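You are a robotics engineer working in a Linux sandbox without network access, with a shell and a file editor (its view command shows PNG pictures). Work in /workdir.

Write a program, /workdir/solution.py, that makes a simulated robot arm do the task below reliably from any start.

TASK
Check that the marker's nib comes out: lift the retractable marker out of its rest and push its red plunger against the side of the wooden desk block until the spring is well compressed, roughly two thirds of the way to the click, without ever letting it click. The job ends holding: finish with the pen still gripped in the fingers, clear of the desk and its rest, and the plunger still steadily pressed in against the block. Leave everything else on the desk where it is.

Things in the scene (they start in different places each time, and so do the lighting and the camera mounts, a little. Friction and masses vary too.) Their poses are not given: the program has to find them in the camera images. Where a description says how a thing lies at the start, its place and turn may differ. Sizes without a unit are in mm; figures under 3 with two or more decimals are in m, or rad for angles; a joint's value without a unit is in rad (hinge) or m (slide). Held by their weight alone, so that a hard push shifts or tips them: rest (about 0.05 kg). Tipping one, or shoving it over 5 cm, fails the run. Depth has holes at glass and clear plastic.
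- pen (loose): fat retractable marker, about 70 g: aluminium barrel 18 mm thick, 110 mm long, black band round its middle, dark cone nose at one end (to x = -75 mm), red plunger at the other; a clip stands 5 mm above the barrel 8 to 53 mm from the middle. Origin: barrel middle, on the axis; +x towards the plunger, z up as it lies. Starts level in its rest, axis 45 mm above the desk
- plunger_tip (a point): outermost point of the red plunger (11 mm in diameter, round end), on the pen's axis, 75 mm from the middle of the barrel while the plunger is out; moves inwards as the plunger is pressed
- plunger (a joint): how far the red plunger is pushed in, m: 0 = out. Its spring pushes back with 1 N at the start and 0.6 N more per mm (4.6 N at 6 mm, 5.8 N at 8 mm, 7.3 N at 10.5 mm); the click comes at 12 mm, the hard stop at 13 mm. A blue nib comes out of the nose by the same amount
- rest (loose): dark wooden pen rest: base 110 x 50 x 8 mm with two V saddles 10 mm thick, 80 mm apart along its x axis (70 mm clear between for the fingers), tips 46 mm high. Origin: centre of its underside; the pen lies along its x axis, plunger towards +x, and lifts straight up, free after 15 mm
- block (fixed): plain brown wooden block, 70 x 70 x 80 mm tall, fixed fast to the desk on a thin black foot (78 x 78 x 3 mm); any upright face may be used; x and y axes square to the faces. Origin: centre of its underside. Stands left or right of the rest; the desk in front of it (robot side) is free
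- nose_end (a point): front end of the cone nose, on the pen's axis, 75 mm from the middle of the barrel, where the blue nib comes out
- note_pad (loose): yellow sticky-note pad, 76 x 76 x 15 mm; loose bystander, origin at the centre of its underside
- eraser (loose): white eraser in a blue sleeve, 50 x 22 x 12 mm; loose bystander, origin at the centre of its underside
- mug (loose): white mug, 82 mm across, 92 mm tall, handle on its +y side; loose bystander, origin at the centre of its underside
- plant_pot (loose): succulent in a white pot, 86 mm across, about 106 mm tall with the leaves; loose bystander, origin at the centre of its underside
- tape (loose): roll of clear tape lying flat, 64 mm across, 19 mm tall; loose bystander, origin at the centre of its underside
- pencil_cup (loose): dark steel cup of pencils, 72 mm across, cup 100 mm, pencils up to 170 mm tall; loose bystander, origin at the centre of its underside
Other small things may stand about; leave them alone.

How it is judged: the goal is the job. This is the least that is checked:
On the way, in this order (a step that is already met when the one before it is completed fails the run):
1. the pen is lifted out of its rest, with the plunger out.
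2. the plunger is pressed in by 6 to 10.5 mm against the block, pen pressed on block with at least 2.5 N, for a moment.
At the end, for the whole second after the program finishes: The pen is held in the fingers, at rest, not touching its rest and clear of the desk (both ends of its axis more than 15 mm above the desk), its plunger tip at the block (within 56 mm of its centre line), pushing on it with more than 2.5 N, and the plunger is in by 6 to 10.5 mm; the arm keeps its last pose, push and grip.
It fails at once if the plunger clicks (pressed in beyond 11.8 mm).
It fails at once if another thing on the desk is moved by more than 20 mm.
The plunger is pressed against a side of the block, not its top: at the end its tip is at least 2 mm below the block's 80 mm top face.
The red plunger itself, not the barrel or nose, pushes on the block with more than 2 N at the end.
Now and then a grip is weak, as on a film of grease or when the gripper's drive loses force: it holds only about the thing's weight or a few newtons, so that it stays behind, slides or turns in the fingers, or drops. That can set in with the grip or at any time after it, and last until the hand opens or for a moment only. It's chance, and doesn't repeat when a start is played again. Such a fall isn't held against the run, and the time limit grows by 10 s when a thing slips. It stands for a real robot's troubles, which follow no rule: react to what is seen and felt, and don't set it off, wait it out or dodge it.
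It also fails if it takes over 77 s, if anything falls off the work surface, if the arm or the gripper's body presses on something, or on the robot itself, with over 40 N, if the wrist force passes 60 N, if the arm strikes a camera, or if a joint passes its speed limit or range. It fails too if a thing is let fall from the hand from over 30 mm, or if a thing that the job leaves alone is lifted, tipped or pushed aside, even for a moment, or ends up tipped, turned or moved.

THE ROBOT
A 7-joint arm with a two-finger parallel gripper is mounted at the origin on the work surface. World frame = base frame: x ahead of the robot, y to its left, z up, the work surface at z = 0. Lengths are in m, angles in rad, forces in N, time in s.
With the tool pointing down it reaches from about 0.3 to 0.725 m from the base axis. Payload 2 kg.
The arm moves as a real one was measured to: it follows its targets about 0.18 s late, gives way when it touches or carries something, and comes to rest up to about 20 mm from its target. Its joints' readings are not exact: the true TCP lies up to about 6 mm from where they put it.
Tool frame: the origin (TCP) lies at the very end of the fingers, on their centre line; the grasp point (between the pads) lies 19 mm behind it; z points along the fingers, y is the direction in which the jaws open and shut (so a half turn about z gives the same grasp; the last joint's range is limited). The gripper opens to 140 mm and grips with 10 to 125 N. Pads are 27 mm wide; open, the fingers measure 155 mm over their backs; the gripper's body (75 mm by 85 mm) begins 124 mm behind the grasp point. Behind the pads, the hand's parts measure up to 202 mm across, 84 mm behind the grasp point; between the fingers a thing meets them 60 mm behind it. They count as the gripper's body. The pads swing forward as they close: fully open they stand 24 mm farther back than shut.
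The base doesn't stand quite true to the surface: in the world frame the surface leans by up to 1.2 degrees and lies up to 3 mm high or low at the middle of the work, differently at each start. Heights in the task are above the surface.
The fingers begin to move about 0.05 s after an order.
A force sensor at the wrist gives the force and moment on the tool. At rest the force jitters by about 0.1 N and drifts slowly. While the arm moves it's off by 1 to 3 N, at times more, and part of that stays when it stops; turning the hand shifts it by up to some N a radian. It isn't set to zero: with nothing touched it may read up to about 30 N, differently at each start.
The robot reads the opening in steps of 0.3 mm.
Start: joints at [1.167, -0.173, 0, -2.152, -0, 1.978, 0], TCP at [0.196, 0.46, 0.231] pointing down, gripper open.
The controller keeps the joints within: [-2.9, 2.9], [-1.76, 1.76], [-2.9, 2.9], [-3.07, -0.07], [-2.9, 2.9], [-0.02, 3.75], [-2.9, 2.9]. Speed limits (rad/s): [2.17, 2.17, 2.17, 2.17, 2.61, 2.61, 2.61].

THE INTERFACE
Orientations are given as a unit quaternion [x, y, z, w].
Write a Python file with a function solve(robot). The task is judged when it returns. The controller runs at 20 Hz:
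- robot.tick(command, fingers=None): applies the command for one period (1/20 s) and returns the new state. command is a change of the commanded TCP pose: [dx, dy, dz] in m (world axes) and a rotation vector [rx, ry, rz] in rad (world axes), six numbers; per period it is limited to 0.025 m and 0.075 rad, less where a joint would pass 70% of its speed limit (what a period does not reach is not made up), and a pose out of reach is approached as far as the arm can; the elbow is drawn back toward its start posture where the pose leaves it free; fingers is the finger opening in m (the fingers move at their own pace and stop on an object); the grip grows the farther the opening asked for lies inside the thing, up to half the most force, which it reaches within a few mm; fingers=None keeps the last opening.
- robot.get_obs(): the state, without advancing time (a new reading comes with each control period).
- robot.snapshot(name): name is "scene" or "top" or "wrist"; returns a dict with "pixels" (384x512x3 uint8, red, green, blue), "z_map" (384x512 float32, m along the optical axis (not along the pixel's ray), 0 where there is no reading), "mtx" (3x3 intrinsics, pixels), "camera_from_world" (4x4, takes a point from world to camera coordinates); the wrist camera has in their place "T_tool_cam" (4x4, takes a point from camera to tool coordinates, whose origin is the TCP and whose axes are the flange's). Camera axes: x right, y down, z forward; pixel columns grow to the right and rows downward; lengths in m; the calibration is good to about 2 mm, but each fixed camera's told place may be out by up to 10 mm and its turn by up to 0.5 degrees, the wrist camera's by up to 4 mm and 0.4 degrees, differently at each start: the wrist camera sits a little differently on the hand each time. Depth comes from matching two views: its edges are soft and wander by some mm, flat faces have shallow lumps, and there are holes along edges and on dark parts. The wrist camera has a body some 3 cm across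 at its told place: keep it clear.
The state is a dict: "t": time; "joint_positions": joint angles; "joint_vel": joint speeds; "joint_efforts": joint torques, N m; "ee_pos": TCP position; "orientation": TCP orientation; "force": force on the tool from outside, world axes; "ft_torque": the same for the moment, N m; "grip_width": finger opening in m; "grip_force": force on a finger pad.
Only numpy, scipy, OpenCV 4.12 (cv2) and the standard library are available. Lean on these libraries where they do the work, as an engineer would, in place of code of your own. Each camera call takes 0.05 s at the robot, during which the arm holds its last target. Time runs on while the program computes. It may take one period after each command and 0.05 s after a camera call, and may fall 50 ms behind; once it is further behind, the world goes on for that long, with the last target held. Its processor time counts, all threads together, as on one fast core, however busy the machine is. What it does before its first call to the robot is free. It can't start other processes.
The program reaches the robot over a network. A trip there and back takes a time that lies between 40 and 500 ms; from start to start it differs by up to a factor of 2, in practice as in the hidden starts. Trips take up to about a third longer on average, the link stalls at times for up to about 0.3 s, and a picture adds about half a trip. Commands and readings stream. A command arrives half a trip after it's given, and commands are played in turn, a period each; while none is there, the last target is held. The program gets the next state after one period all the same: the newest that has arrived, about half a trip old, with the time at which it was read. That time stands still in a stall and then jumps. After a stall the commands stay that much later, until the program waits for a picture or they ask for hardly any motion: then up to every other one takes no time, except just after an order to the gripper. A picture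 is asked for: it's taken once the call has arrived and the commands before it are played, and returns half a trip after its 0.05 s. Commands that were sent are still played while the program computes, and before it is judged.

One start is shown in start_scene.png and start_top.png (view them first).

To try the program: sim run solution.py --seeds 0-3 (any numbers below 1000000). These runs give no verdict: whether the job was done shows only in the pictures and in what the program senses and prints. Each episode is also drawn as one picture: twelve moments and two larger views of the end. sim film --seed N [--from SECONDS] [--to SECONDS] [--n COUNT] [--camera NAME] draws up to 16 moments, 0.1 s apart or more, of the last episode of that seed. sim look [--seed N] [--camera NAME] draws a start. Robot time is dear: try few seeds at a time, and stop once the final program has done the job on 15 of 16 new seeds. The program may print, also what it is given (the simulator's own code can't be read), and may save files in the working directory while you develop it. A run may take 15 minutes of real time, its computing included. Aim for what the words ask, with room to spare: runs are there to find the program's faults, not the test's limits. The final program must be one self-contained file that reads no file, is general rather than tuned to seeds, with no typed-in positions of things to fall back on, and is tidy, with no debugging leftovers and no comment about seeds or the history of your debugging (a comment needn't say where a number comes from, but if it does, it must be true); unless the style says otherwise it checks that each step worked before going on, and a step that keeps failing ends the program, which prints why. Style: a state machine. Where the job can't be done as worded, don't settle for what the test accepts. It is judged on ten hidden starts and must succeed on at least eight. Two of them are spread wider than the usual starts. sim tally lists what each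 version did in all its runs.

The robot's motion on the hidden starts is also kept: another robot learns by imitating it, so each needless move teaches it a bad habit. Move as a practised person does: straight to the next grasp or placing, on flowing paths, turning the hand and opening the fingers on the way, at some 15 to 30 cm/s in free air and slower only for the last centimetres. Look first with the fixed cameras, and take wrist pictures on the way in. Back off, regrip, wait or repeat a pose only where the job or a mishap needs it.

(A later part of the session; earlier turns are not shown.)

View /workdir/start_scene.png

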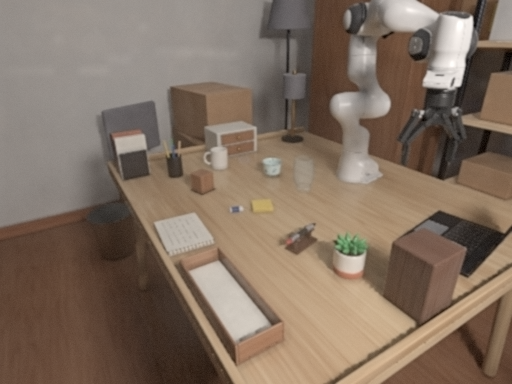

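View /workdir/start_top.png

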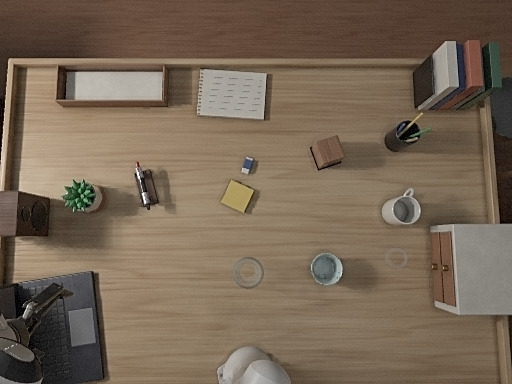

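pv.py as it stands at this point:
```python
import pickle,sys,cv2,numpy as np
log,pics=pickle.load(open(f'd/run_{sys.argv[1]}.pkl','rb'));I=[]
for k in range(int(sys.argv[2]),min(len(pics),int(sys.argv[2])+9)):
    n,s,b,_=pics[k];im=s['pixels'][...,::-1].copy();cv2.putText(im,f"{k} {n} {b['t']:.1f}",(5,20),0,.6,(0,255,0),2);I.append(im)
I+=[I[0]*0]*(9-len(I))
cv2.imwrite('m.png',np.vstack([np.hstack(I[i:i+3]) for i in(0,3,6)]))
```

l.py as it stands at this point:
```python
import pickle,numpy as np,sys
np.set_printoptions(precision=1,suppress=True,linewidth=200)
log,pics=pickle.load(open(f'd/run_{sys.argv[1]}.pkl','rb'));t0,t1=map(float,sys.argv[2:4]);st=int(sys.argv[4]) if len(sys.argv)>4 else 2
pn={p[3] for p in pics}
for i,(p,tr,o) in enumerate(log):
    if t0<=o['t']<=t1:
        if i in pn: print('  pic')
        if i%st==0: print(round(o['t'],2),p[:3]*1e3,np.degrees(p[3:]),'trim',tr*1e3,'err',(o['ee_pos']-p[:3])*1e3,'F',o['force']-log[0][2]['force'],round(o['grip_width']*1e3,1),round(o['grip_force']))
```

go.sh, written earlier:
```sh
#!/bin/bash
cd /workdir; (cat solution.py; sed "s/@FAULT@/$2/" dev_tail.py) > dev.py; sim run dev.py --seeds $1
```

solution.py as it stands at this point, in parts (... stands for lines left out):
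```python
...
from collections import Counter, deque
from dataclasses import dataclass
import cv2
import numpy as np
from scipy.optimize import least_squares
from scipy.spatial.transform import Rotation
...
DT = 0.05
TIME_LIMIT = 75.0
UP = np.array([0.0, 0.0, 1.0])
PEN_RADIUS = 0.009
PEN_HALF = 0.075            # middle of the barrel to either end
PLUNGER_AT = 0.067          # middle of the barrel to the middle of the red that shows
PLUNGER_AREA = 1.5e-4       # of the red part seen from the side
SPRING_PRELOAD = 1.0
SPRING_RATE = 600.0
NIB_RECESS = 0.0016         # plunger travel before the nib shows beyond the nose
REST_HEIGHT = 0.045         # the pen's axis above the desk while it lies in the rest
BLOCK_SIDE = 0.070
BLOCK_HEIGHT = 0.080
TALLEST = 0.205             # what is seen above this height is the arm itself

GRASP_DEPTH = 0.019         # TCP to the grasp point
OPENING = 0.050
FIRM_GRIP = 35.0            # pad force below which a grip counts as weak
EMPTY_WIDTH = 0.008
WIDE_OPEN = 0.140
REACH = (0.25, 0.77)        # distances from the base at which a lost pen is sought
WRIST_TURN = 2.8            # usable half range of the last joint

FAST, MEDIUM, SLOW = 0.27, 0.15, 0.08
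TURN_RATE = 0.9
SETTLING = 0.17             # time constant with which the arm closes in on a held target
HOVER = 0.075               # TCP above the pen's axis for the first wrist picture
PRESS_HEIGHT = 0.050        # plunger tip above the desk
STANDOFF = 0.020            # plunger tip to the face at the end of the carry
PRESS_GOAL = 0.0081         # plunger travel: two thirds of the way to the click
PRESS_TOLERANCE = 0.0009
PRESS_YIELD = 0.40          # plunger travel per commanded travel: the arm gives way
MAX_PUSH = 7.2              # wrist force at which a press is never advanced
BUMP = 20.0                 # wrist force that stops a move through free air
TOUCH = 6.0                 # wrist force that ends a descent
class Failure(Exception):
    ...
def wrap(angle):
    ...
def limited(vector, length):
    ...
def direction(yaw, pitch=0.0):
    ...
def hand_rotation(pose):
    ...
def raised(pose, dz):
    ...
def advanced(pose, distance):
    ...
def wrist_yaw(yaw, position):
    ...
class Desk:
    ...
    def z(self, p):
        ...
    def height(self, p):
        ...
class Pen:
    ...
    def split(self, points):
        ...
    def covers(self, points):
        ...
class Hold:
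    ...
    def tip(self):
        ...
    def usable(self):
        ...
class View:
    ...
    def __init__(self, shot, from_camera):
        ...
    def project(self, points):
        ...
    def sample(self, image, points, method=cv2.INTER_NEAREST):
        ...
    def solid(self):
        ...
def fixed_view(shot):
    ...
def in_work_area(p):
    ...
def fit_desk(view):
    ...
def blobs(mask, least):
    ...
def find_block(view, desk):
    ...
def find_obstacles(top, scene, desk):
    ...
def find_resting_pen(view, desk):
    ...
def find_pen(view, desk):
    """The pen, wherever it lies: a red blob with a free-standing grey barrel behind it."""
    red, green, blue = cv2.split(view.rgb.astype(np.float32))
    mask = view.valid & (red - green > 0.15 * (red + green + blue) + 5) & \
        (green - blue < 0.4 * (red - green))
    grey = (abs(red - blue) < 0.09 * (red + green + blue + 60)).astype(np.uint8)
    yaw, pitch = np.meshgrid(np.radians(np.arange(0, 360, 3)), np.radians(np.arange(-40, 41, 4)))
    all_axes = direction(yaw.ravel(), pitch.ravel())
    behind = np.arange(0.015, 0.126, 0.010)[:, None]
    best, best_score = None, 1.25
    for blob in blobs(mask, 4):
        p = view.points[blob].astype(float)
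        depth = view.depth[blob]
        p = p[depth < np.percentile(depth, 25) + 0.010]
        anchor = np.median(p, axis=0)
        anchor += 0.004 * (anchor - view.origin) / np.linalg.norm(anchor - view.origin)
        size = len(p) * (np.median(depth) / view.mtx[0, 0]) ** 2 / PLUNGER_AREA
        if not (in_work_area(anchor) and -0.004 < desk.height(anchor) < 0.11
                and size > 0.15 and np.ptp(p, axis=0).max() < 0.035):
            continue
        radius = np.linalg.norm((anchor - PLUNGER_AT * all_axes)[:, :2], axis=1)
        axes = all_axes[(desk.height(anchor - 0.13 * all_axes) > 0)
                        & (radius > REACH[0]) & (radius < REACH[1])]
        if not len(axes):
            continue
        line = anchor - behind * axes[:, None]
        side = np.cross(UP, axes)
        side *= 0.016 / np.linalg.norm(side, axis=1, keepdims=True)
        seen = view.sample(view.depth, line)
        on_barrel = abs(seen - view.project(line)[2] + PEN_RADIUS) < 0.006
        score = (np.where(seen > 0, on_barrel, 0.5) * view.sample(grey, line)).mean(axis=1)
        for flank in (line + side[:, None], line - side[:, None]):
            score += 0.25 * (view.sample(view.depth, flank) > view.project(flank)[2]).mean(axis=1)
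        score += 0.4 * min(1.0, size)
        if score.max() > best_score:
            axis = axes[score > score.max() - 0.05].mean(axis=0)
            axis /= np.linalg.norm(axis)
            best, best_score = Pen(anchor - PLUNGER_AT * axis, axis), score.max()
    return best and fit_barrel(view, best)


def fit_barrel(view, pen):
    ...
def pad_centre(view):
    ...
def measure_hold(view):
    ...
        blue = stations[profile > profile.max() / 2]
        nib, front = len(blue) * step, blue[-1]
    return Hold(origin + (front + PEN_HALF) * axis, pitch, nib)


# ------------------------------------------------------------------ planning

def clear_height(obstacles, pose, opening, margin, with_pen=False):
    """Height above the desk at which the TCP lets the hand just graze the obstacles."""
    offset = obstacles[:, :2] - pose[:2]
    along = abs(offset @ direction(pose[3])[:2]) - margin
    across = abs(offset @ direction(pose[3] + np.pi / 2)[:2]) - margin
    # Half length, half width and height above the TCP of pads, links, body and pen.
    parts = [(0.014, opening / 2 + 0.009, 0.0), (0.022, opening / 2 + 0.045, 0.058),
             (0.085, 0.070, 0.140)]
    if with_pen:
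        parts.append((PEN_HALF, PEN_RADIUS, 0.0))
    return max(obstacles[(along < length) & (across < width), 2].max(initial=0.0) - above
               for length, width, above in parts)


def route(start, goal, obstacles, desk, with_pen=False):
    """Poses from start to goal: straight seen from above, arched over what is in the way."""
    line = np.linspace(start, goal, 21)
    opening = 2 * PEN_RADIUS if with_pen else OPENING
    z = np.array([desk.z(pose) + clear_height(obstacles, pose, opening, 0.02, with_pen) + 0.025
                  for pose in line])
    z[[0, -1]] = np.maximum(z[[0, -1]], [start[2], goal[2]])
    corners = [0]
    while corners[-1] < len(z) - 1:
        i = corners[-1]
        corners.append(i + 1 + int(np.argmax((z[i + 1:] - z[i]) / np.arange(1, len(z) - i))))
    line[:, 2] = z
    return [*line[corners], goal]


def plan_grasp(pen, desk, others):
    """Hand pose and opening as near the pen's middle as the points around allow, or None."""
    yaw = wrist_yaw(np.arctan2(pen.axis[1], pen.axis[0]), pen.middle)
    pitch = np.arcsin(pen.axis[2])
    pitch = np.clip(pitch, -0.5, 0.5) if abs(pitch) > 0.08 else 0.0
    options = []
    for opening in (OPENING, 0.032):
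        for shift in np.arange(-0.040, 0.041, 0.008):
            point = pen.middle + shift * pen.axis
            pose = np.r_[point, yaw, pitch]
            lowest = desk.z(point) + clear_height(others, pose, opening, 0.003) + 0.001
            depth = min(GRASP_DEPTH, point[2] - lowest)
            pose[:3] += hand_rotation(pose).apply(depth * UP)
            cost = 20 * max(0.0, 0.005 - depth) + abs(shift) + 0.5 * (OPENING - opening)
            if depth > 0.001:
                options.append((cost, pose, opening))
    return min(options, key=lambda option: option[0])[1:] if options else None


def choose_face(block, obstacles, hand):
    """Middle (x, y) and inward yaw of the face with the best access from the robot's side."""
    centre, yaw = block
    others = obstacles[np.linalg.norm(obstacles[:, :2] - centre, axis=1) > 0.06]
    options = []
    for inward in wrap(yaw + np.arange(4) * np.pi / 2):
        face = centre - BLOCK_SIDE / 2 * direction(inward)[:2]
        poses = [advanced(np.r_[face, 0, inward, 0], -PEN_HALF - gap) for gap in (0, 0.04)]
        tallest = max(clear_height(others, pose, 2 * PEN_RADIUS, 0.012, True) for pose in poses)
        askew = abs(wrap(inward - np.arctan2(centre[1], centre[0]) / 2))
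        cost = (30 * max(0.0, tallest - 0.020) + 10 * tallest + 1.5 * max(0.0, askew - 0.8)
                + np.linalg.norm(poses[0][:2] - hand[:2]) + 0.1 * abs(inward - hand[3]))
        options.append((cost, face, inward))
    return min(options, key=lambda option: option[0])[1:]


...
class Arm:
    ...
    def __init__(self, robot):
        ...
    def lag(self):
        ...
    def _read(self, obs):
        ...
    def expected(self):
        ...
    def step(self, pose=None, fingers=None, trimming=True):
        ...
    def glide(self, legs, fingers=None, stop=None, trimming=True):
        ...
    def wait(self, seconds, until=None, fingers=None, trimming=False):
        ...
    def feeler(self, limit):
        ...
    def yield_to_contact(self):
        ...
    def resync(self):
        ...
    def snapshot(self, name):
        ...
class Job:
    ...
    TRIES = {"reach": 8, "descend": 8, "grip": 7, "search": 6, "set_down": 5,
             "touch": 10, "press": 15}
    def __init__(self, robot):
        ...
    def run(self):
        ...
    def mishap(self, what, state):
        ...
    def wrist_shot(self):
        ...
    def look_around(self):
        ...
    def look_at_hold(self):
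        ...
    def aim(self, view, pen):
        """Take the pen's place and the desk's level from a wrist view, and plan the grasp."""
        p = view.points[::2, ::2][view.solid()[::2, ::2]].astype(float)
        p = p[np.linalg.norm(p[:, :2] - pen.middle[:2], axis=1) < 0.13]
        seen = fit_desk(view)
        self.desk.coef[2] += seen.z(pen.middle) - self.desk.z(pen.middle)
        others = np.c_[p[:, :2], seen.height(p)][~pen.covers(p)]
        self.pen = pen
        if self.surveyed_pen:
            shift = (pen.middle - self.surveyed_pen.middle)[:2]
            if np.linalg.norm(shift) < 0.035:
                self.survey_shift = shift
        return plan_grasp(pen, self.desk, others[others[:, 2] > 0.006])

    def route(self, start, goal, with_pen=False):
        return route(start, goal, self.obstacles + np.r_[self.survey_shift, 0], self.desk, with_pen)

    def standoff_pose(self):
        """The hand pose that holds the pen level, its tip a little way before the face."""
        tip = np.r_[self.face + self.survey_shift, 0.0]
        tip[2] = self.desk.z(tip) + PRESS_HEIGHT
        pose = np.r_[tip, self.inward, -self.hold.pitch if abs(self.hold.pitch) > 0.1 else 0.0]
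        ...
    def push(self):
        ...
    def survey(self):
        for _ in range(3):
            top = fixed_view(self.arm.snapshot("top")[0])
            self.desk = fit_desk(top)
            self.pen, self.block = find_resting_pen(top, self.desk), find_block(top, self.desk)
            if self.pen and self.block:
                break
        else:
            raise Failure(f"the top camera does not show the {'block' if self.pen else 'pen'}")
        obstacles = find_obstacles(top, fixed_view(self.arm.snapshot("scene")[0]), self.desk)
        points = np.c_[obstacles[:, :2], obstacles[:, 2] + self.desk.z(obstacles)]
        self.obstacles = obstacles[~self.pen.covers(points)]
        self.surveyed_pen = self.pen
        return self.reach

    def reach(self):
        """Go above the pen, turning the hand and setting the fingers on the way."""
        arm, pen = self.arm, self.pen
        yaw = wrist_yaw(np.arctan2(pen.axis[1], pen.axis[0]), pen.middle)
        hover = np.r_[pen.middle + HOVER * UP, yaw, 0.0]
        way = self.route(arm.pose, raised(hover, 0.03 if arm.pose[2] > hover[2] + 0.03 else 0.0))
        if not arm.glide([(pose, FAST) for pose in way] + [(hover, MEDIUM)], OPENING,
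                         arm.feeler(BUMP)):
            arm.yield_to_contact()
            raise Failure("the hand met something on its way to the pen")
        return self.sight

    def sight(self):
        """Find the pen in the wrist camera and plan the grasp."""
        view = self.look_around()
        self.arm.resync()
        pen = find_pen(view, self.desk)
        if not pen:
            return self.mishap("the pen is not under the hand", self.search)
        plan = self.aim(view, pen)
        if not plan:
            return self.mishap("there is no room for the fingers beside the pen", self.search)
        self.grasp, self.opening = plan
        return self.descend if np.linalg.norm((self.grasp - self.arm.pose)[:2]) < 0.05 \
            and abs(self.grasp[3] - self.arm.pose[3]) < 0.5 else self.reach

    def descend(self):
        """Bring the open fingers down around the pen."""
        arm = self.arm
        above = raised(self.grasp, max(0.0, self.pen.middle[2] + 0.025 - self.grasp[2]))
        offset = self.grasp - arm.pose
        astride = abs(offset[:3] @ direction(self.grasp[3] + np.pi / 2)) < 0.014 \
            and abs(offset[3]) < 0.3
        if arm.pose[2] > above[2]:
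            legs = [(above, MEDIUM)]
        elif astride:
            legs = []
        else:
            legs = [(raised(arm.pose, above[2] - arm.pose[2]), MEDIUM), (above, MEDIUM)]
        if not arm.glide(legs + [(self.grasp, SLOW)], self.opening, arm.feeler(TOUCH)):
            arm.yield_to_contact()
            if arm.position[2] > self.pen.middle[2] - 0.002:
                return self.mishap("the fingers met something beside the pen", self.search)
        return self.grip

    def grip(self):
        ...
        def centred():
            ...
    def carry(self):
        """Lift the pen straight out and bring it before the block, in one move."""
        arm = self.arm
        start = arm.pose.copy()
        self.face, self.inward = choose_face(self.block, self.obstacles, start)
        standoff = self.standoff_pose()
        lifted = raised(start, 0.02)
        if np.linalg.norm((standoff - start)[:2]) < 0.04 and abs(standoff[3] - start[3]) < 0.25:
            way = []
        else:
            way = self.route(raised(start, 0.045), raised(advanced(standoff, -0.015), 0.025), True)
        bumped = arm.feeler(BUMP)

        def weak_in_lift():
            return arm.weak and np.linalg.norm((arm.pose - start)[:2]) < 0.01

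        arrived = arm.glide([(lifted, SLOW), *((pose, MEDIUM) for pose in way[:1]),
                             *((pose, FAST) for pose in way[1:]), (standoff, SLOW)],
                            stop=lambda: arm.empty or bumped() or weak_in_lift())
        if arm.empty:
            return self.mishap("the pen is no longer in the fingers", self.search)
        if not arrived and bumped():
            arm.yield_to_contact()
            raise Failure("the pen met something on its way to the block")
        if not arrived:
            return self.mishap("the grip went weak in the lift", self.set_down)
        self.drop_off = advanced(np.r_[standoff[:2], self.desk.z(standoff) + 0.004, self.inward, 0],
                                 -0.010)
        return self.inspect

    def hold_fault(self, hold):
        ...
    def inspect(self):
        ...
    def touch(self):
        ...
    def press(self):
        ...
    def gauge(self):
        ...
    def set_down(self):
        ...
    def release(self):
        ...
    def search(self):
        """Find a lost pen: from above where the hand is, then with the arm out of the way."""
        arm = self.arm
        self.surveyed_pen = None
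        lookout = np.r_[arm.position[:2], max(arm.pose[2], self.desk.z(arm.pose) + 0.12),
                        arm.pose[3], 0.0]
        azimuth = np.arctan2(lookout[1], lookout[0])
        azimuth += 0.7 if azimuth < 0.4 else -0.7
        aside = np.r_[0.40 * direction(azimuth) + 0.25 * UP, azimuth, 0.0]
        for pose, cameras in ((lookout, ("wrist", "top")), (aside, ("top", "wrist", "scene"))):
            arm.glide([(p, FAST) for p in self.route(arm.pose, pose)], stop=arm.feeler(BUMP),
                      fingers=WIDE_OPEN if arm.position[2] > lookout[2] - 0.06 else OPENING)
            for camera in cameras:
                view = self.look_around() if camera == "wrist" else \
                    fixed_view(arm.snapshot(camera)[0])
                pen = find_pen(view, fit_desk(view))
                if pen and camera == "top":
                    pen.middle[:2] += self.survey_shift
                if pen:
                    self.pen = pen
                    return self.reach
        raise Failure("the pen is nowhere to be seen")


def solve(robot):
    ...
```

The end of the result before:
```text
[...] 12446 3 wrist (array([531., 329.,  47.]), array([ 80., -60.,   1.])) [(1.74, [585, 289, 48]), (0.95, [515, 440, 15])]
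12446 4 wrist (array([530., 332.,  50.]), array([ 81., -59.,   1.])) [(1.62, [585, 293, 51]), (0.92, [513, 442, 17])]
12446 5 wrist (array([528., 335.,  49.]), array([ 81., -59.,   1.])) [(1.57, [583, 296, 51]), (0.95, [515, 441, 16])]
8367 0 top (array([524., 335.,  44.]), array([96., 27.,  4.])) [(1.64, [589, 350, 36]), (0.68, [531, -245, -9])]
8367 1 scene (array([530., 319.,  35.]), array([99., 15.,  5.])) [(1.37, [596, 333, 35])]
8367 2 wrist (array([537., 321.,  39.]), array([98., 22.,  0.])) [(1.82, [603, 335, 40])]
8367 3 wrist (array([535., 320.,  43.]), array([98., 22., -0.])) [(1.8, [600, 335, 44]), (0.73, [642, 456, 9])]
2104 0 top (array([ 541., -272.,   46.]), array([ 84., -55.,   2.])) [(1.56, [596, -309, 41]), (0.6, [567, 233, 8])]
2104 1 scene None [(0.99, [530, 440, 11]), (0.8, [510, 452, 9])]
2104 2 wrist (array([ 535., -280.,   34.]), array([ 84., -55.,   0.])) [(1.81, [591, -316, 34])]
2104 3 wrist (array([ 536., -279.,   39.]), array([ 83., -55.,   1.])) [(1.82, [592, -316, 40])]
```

```bash
cd /workdir; sed -i 's/best, best_score = None, 1.25/best, best_score = None, 1.4/; s/            self.pen, self.block = find_resting_pen(top, self.desk), find_block(top, self.desk)/            self.pen = find_resting_pen(top, self.desk) or find_pen(top, self.desk)\n            self.block = find_block(top, self.desk)/' solution.py
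f(){ grep -vE "drawn|printed|^[0-9]+ run" | tr -s ' ' | tr '\n' '|' | sed 's/|seed/\n\nseed/g; s/peaks ([^)]*)//g'; echo; echo; }; declare -f f > f.sh
./go.sh 11-11 carry,28,0.035,4 | f; ./go.sh 14-15 carry,22,0.0186,1000,g | f; ./go.sh 16-16 carry,38,0.035,4 | f;  ./go.sh 13-13 touch,15,0.0181,1000,g | f
```

```text
seed 11: ran (19.14 s)| : {'wrist_N': 5.47, 'joint_speed': 0.31}| 0.0 s survey| 0.3 s reach| 3.7 s sight| 4.1 s descend| 5.4 s grip| 5.9 s carry| INJECT carry,28,0.035,4| 7.7 s the pen is no longer in the fingers| 7.7 s search| 8.6 s reach| 9.2 s sight| 9.4 s the pen is not under the hand| 9.4 s search| 10.1 s reach| 11.0 s sight| 11.2 s descend| 12.3 s grip| 12.9 s carry| 15.5 s inspect| 15.8 s touch| 16.9 s press| 17.6 s gauge| 17.8 s nib out 6.5 mm, plunger in 8.1 mm, push 5.0 N| DONE| trip 0.1 camshift -0.0005982872098684311 survey [11.6 -5.5] inward -0.625849713808428| hold [ 2.2 0. -5.9] 2.6 contact err 5.2| /workdir/d/run_46311.pkl|

seed 14: ran (22.56 s, 0.07 s of it while the program computed)| : {'wrist_N': 30.59, 'joint_speed': 0.25}| 0.0 s survey| 0.3 s reach| 2.9 s sight| 3.1 s descend| 4.4 s grip| 4.9 s carry| INJECT carry,22,0.0186,1000,g| 7.4 s inspect| 7.5 s the pen lies badly in the fingers| 7.5 s set_down| 8.4 s release| 8.7 s sight| 8.9 s the pen is not under the hand| 8.9 s search| 10.0 s reach| 11.2 s sight| 11.4 s descend| 12.3 s the fingers met something beside the pen| 12.3 s search| 13.2 s reach| 13.9 s sight| 14.0 s there is no room for the fingers beside the pen| 14.0 s search| 14.7 s reach| 15.3 s sight| 15.5 s descend| 16.4 s the fingers met something beside the pen| 16.4 s search| 17.4 s reach| 17.9 s sight| 18.1 s there is no room for the fingers beside the pen| 18.1 s search| 18.8 s reach| 19.4 s sight| 19.5 s there is no room for the fingers beside the pen| 19.5 s search| 20.2 s reach| 20.8 s sight| 21.1 s there is no room for the fingers beside the pen| STOPPED step 'search' keeps failing (last trouble: there is no room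 for the fingers beside the pen)| trip 0.083 camshift 6.485264748334885e-05 survey [ 6.4 -12. ] inward 0.30602680362771784| hold [ -1.8 0. -17.8] 0.0 contact err 102.7| /workdir/d/run_38970.pkl

seed 15: ran (22.03 s)| : {'wrist_N': 5.82, 'joint_speed': 0.48}| 0.0 s survey| 0.4 s reach| 3.6 s sight| 4.0 s descend| 5.3 s grip| 5.9 s carry| INJECT carry,22,0.0186,1000,g| 8.7 s inspect| 9.1 s the pen lies badly in the fingers| 9.1 s set_down| 10.3 s release| 10.8 s sight| 11.3 s the pen is not under the hand| 11.3 s search| 12.6 s reach| 14.0 s sight| 14.2 s descend| 15.4 s grip| 16.0 s carry| 18.2 s inspect| 18.5 s touch| 19.7 s press| 20.4 s gauge| 20.7 s nib out 7.0 mm, plunger in 8.6 mm, push 5.5 N| DONE| trip 0.139 camshift 0.004376774653792381 survey [-1.8 -8.9] inward -0.47788368469529807| hold [-0.7 -0. -6. ] 2.8 contact err 3.1| /workdir/d/run_12461.pkl|

seed 16: ran (16.85 s)| : {'wrist_N': 8.29, 'joint_speed': 0.24}| 0.0 s survey| 0.3 s reach| 3.0 s sight| 3.1 s descend| 4.4 s grip| 4.9 s carry| INJECT carry,38,0.035,4| 7.3 s the pen is no longer in the fingers| 7.3 s search| 8.3 s reach| 9.2 s sight| 9.5 s descend| 10.7 s grip| 11.2 s carry| 13.0 s inspect| 13.2 s touch| 14.3 s press| 15.3 s gauge| 15.5 s nib out 5.8 mm, plunger in 7.3 mm, push 5.4 N| DONE| trip 0.094 camshift 0.0014501670375466347 survey [8.6 6.5] inward -0.3359195551518539| hold [ 0.5 0. -9.6] 2.0 contact err 3.5| /workdir/d/run_34350.pkl|

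seed 13: ran (21.54 s)| : {'wrist_N': 5.84, 'joint_speed': 0.29}| 0.0 s survey| 0.3 s reach| 2.9 s sight| 3.1 s descend| 4.4 s grip| 5.0 s carry| 7.5 s inspect| 7.8 s touch| INJECT touch,15,0.0181,1000,g| 9.3 s the spring is not felt| 9.3 s gauge| 9.6 s the pen lies badly in the fingers| 9.6 s set_down| 11.6 s release| 12.0 s sight| 12.3 s the pen is not under the hand| 12.3 s search| 13.3 s reach| 14.0 s sight| 14.4 s descend| 15.5 s grip| 16.4 s carry| 17.2 s inspect| 17.5 s touch| 19.2 s press| 20.0 s gauge| 20.2 s nib out 6.0 mm, plunger in 7.6 mm, push 5.4 N| DONE| trip 0.111 camshift -0.0010932357981801033 survey [-7.6 -4.6] inward -0.25136126106463763| hold [-5. -0. -8.9] 0.8 contact err 4.3| /workdir/d/run_14910.pkl|
```

```bash
cd /workdir; python3 pv.py 14910 4; cp m.png m2.png; python3 pv.py 38970 4; python3 l.py 38970 11.3 17 3
```

View /workdir/m.png

View /workdir/m2.png

```text
  pic
11.4 [ 574.5 -126.6   86.6] [16.4  0. ] trim [ 1.6 -5.2  1.7] err [-13.5   5.1  -1.1] F [-0.2  0.2 -0.2] 49.9 0
11.62 [ 581.3 -125.1   77.8] [16.4  0. ] trim [ 4.1 -6.1  2.5] err [-17.9   2.5   7. ] F [ 0.5  0.3 -0. ] 49.9 0
11.78 [ 594.4 -122.2   61.1] [16.4  0. ] trim [ 5.2 -6.8  2.9] err [-28.   -1.1  25.6] F [-0.3 -0.2 -0.1] 49.9 0
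11.92 [ 606.9 -119.4   44. ] [16.4  0. ] trim [ 5.4 -7.2  3. ] err [-35.9  -4.9  41. ] F [-0.7  0.8  0.6] 49.9 0
12.07 [ 612.7 -118.2   29.7] [16.4  0. ] trim [ 5.7 -7.1  3.1] err [-31.8  -7.3  44.7] F [-1.5 -0.9  0.4] 49.9 0
12.22 [ 613.1 -118.1   17.5] [16.4  0. ] trim [ 6.5 -6.6  3.5] err [-20.5  -4.3  37.7] F [-0.4  2.5 -0.1] 49.9 0
12.38 [ 595.4 -122.1   51.3] [16.4  0. ] trim [ 8.3 -6.3  4.1] err [ 2.6  1.4 -0.3] F [-14.9   2.   28.4] 49.9 14
12.52 [ 595.4 -122.1   63.5] [16.4  0. ] trim [10.2 -6.3  0.8] err [  2.5   1.3 -12.4] F [-11.6   2.6  21.7] 49.9 10
12.68 [ 595.5 -121.9   96.8] [16.4  0. ] trim [ 9.7 -6.5  0.3] err [  2.6   1.1 -44.7] F [-5.3  2.3  3.2] 49.9 2
12.82 [ 595.9 -121.3  120. ] [16.4  0. ] trim [ 9.  -6.8  0.4] err [  3.1   0.3 -66.3] F [-1.5  3.6 -3.1] 49.9 2
12.97 [ 596.  -121.1  123.3] [16.4  0. ] trim [ 7.8 -7.1  0.5] err [  4.7   0.  -56.1] F [-2.2  4.4 -4.5] 49.9 2
  pic
13.36 [ 591.6 -123.2  122.3] [16.4  0. ] trim [ 3.1 -6.   2.1] err [18.1 -1.6 -0.1] F [-0.3 -0.   0.6] 49.9 0
13.51 [ 579.5 -129.1  112.6] [16.3  0. ] trim [-0.4 -4.8  1.8] err [29.2  4.   9. ] F [-0.4 -0.1  0.7] 49.9 0
13.66 [ 575.7 -130.9   96.4] [16.2  0. ] trim [-0.9 -4.1  2.3] err [25.3  3.8 20.2] F [0.9 0.5 0.3] 49.9 0
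13.79 [ 575.7 -130.9   90.8] [16.2  0. ] trim [-1.9 -3.8  3.4] err [11.2  0.6 16.9] F [ 0.1  0.1 -0. ] 49.9 0
  pic
14.14 [ 575.7 -130.9   92.6] [16.2  0. ] trim [-2.5 -3.5  4.1] err [-2.3 -0.5 -4.3] F [ 0.1  0.1 -0.6] 49.9 0
14.29 [ 575.4 -131.2  108.8] [16.2  0. ] trim [-1.5 -3.4  5. ] err [ -1.9  -0.2 -20.2] F [ 0.2  0.5 -0.4] 78.7 0
14.44 [ 575.  -131.6  122.6] [16.2  0. ] trim [-1.2 -3.2  5.4] err [  0.   -0.1 -30.2] F [-0.6  0.6 -0.7] 116.0 0
  pic
14.76 [ 574.9 -131.7  123.4] [16.2  0. ] trim [-2.  -2.8  5.5] err [ 4.2 -1.  -3.2] F [-0.3 -0.5  0.6] 139.9 0
14.91 [ 574.4 -130.7  115.5] [16.2  0. ] trim [-3.5 -2.5  5.7] err [ 4.6 -2.   9. ] F [ 0.   0.2 -0.1] 124.0 0
15.06 [ 573.9 -129.7   97.2] [16.2  0. ] trim [-4.5 -2.3  5.3] err [ 4.6 -2.8 26.9] F [ 0.3 -0.7  0.5] 86.4 0
15.21 [ 573.8 -129.7   88.2] [16.2  0. ] trim [-4.5 -2.2  5.1] err [-1.6 -1.4 29.6] F [-0.8  0.8  2.1] 51.0 0
  pic
15.53 [ 574.  -129.6   87.4] [16.2  0. ] trim [-2.1 -2.3  4.8] err [-9.1  0.2  5. ] F [ 0.9 -0.7 -0.2] 49.9 0
15.68 [ 578.1 -128.4   82.2] [16.2  0. ] trim [ 1.  -2.4  3.6] err [-13.1  -1.    8.1] F [-0.2  0.  -0.1] 49.9 0
15.82 [ 589.8 -125.1   67.2] [16.2  0. ] trim [ 2.7 -2.4  3.2] err [-23.8  -4.5  22.8] F [-0.7  0.4  0.6] 49.9 0
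15.97 [ 603.2 -121.3   49.9] [16.2  0. ] trim [ 3.2 -2.5  3.5] err [-32.9  -7.3  34.9] F [-1.3  0.6  0.4] 49.9 0
16.07 [ 611.9 -118.8   34.4] [16.1  0. ] trim [ 3.8 -2.7  3.8] err [-35.9  -7.8  43.1] F [-1.5 -0.3  1.1] 49.9 0
16.07 [ 613.5 -118.4   21.8] [16.1  0. ] trim [ 3.8 -2.7  3.8] err [-37.5  -8.2  55.7] F [-1.5 -0.3  1.1] 49.9 0
16.43 [ 595.3 -120.9   50.1] [16.1  0. ] trim [ 4.6 -2.7  4.1] err [3.  0.4 1.6] F [-0.3  0.   2.3] 49.9 1
16.57 [ 595.3 -120.9   62.3] [16.1  0. ] trim [ 6.9 -2.5  1.6] err [  3.8   0.5 -11.3] F [-10.2   1.2  15.6] 49.9 7
16.73 [ 595.4 -120.8   95.8] [16.1  0. ] trim [ 6.2 -2.6  1.1] err [  3.7   0.4 -44.4] F [-7.3  1.2  8.7] 49.9 4
16.88 [ 595.8 -120.6  119.6] [16.1  0. ] trim [ 4.8 -2.7  1.2] err [  3.2   0.2 -67.7] F [-1.6  0.8  0.4] 49.9 1
```

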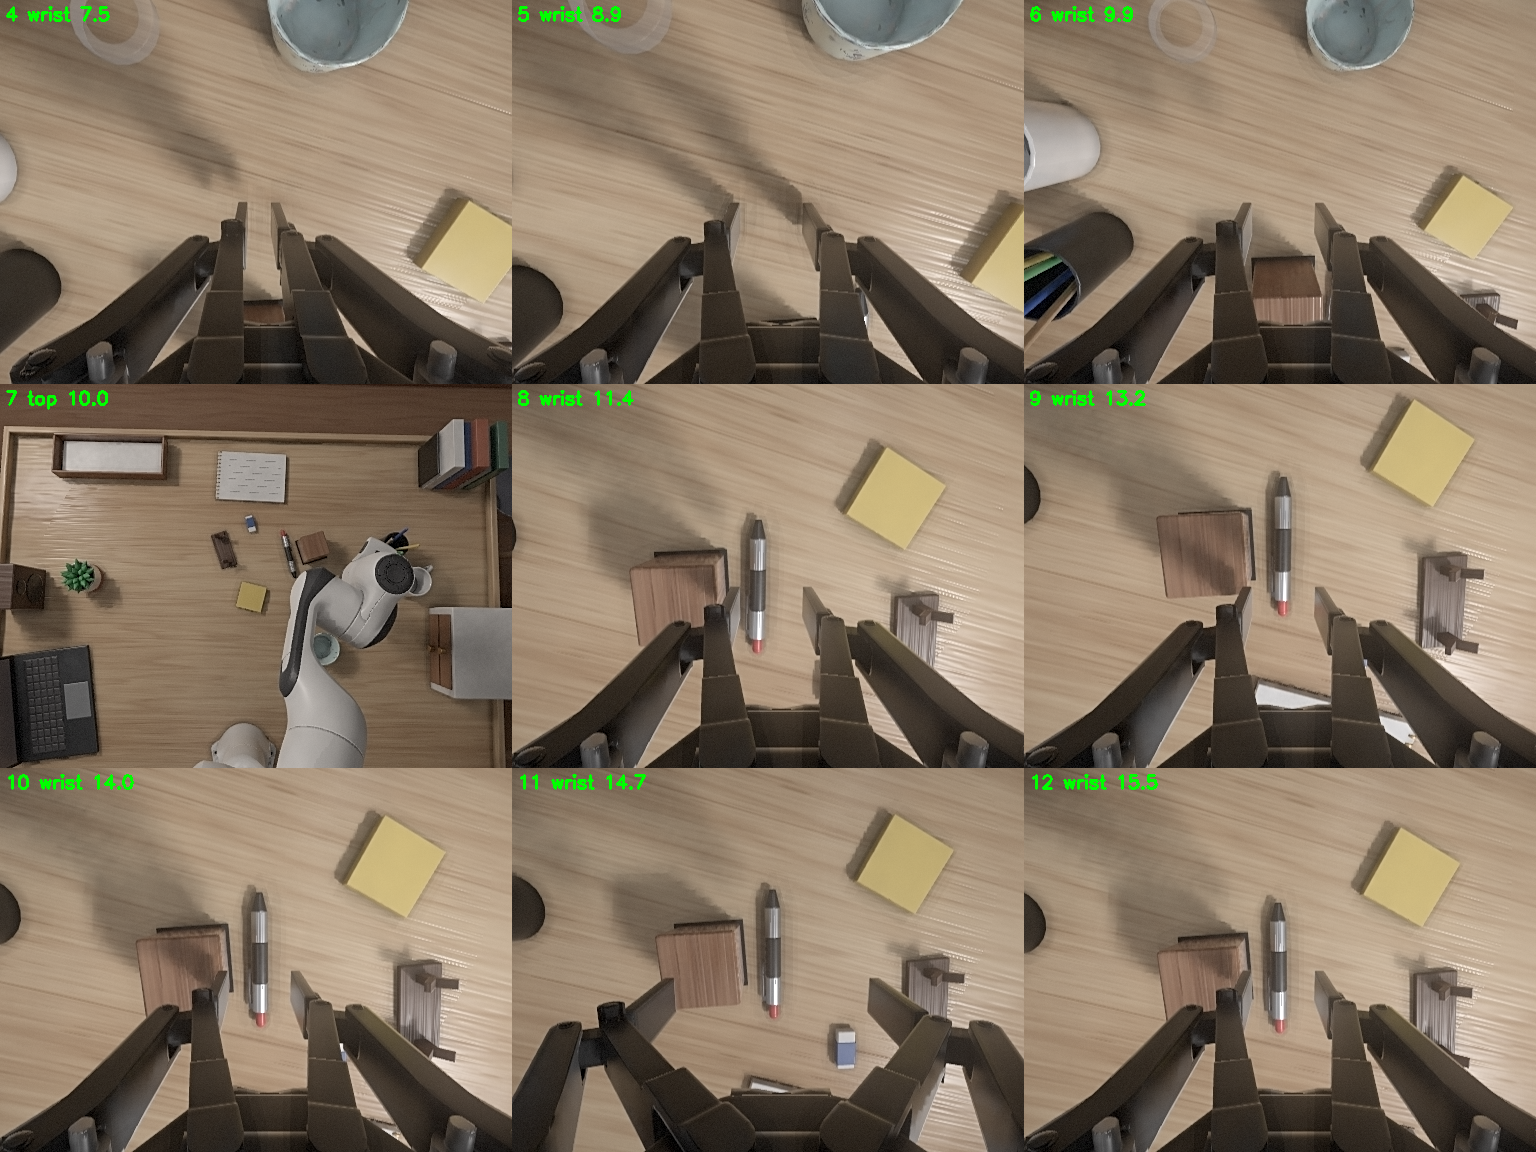

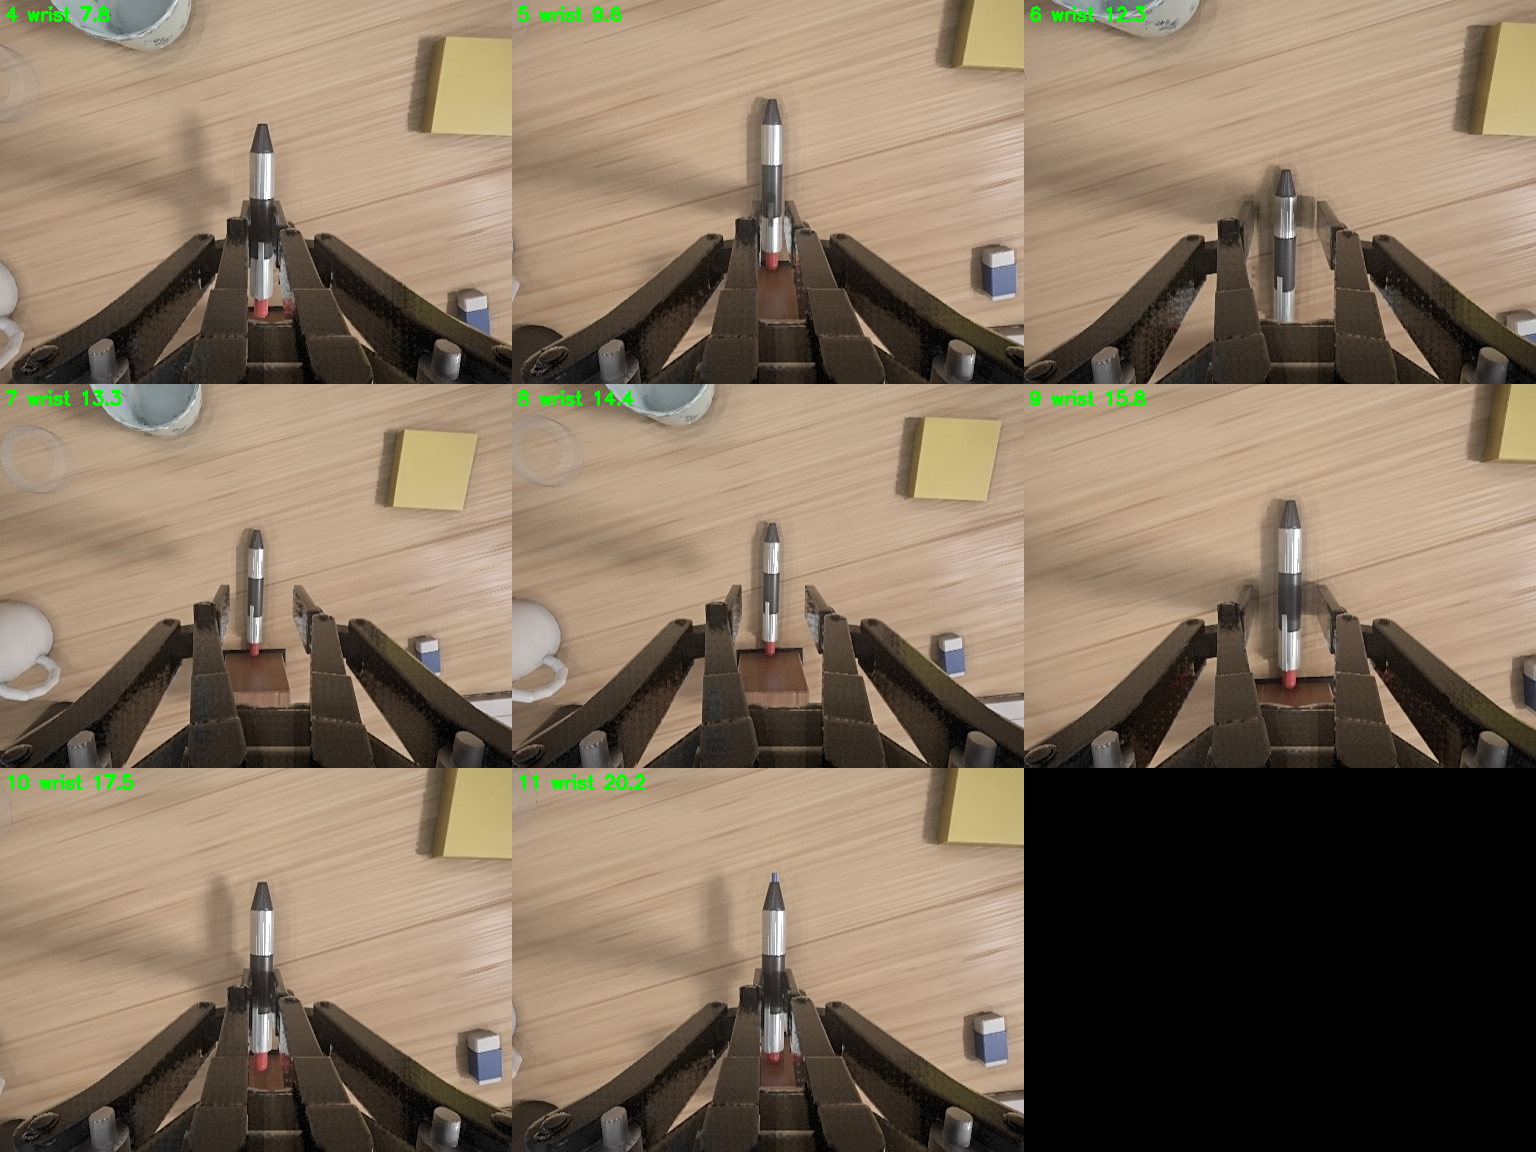

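```bash
cd /workdir; python3 - <<'E'
s=open('solution.py').read()
def rep(a,b,n=1):
    global s
    assert s.count(a)==n,a
    s=s.replace(a,b)
rep("WIDE_OPEN = 0.140\n","")
rep("self.route(arm.pose, pose)], stop=arm.feeler(BUMP),\n                      fingers=WIDE_OPEN if arm.position[2] > lookout[2] - 0.06 else OPENING)","self.route(arm.pose, pose)], self.opening)")
rep("FAST, MEDIUM, SLOW = 0.27, 0.15, 0.08","FAST, MEDIUM, SLOW, CREEP = 0.27, 0.15, 0.08, 0.045")
rep('''def clear_height(obstacles, pose, opening, margin, with_pen=False):
    """Height above the desk at which the TCP lets the hand just graze the obstacles."""
''','''def clear_height(obstacles, pose, opening, margin, overhang=0.0):
    """Height above the desk at which the TCP lets the hand just graze the obstacles.

    overhang is how far a carried pen reaches out from the TCP.
    """
''')
rep('''    # Half length, half width and height above the TCP of pads, links, body and pen.
    parts = [(0.014, opening / 2 + 0.009, 0.0), (0.022, opening / 2 + 0.045, 0.058),
             (0.085, 0.070, 0.140)]
    if with_pen:
        parts.append((PEN_HALF, PEN_RADIUS, 0.0))
''','''    # Half length, half width and height above the TCP of tips, pads, links, body and pen.
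    parts = [(0.014, opening / 2 + 0.009, 0.0), (0.014, opening / 2 + 0.014, 0.020),
             (0.020, opening / 2 + 0.045, 0.060), (0.085, 0.070, 0.140), (overhang, PEN_RADIUS, 0.0)]
''')
rep("desk, with_pen=False):","desk, overhang=0.0):")
rep("opening = 2 * PEN_RADIUS if with_pen else OPENING","opening = 2 * PEN_RADIUS if overhang else OPENING")
rep("0.02, with_pen) + 0.025","0.02, overhang) + 0.025")
rep("0.012, True) for","0.012, PEN_HALF) for")
rep('''    def route(self, start, goal, with_pen=False):
        return route(start, goal, self.obstacles + np.r_[self.survey_shift, 0], self.desk, with_pen)
''','''    def known_obstacles(self):
        return self.obstacles + np.r_[self.survey_shift, 0]

    def route(self, start, goal, overhang=0.0):
        return route(start, goal, self.known_obstacles(), self.desk, overhang)
''')
rep("way = self.route(raised(start, 0.045), raised(advanced(standoff, -0.015), 0.025), True)","way = self.route(raised(start, 0.045), raised(advanced(standoff, -0.015), 0.025),\n                             PEN_HALF + abs(self.hold.middle[0]))")
rep("np.arange(-0.040, 0.041, 0.008)","np.arange(-0.060, 0.061, 0.006)")
rep("        return plan_grasp(pen, self.desk, others[others[:, 2] > 0.006])","""        # The fingers hide part of the view; the survey fills in the tall things there.
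        tall = self.known_obstacles()
        tall = tall[(tall[:, 2] > max(0.06, seen.height(pen.middle)))]
        return plan_grasp(pen, self.desk, np.vstack([others[others[:, 2] > 0.006], tall]))""")
rep("tall[(tall[:, 2] > max(0.06, seen.height(pen.middle)))]","tall[tall[:, 2] > max(0.06, seen.height(pen.middle))]")
rep('''        if arm.pose[2] > above[2]:
            legs = [(above, MEDIUM)]
        elif astride:
            legs = []
        else:
            legs = [(raised(arm.pose, above[2] - arm.pose[2]), MEDIUM), (above, MEDIUM)]
        if not arm.glide(legs + [(self.grasp, SLOW)], self.opening, arm.feeler(TOUCH)):
''','''        crowded = clear_height(self.known_obstacles(), self.grasp, self.opening, 0.02) \\
            > self.desk.height(above)
        if arm.pose[2] < above[2]:
            legs = [] if astride else [(raised(arm.pose, above[2] - arm.pose[2]), SLOW), (above, SLOW)]
        elif crowded:
            legs = [(raised(above, arm.pose[2] - above[2]), SLOW)]
        else:
            legs = [(above, MEDIUM)]
        legs.append((self.grasp, CREEP if crowded else SLOW))
        if not arm.glide(legs, self.opening, arm.feeler(TOUCH)):
''')
rep("np.linalg.norm((self.grasp - self.arm.pose)[:2]) < 0.05","np.linalg.norm((self.grasp - self.arm.pose)[:2]) < 0.09")
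rep('''            raise Failure("the hand met something on its way to the pen")
''','''            raise Failure("the hand met something on its way to the pen")
        arm.wait(0.6, lambda: abs(arm.obs["grip_width"] - OPENING) < 0.002)
''')
rep('''        hover = np.r_[pen.middle + HOVER * UP, yaw, 0.0]
''','''        hover = np.r_[pen.middle + HOVER * UP, yaw, 0.0]
        hover[2] = max(hover[2], self.desk.z(hover) + 0.02
                       + clear_height(self.known_obstacles(), hover, OPENING, 0.02))
''')
rep("""        for pose, cameras in""","""        for pose, cameras in""")
open('solution.py','w').write(s)
E
. f.sh; ./go.sh 14-14 carry,22,0.035,4 | f; ./go.sh 17-17 carry,30,0.035,4 | f; ./go.sh 18-18 carry,6,0.030,10 | f
```

```text
seed 14: ran (26.87 s)| : {'wrist_N': 5.89, 'joint_speed': 0.28}| 0.0 s survey| 0.3 s reach| 2.9 s sight| 3.1 s descend| 4.4 s grip| 4.9 s carry| INJECT carry,22,0.035,4| 6.4 s the pen is no longer in the fingers| 6.4 s search| 9.3 s reach| 11.5 s sight| 11.8 s descend| 15.1 s grip| 15.6 s carry| 17.9 s inspect| 18.3 s the pen lies badly in the fingers| 18.3 s set_down| 19.2 s release| 19.6 s sight| 19.7 s descend| 20.8 s grip| 21.8 s carry| 22.7 s inspect| 22.9 s touch| 24.0 s press| 25.3 s gauge| 25.5 s nib out 6.0 mm, plunger in 7.6 mm, push 5.6 N| DONE| trip 0.089 camshift 6.485264748334885e-05 survey [ 6.4 -12. ] inward 0.30602680362771784| hold [-0.2 -0. -7.7] 1.9 contact err -0.4| /workdir/d/run_38970.pkl|

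seed 17: ran (22.28 s)| : {'wrist_N': 5.66, 'joint_speed': 0.39}| 0.0 s survey| 0.4 s reach| 3.8 s sight| 4.1 s descend| 5.3 s grip| 6.1 s carry| INJECT carry,30,0.035,4| 8.2 s the pen is no longer in the fingers| 8.2 s search| 9.3 s reach| 10.2 s sight| 10.5 s descend| 11.6 s grip| 12.5 s carry| 13.3 s the grip went weak in the lift| 13.3 s set_down| 14.6 s release| 15.0 s sight| 15.3 s descend| 15.8 s grip| 16.4 s carry| 18.3 s inspect| 18.5 s touch| 19.8 s press| 20.7 s gauge| 20.9 s nib out 6.2 mm, plunger in 7.9 mm, push 5.6 N| DONE| trip 0.122 camshift 0.0013822456821799278 survey [ 6.9 -14.6] inward -0.09773148726123715| hold [-2.5 -0. -5.7] 2.3 contact err 6.1| /workdir/d/run_77879.pkl|

seed 18: ran (14.43 s)| : {'wrist_N': 7.83, 'joint_speed': 0.31}| 0.0 s survey| 0.4 s reach| 2.7 s sight| 3.2 s descend| 4.4 s grip| 5.0 s carry| INJECT carry,6,0.030,10| 5.4 s the grip went weak in the lift| 5.4 s set_down| 6.0 s release| 6.4 s sight| 6.6 s descend| 7.2 s grip| 8.1 s carry| 10.6 s inspect| 10.9 s touch| 12.0 s press| 12.8 s gauge| 13.1 s nib out 6.5 mm, plunger in 8.1 mm, push 5.4 N| DONE| trip 0.128 camshift 0.00034236907958984375 survey [ 1.5 -8.4] inward -0.03129906702726615| hold [ 6.5 0. -17.6] 2.7 contact err 1.5| /workdir/d/run_33261.pkl|
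```

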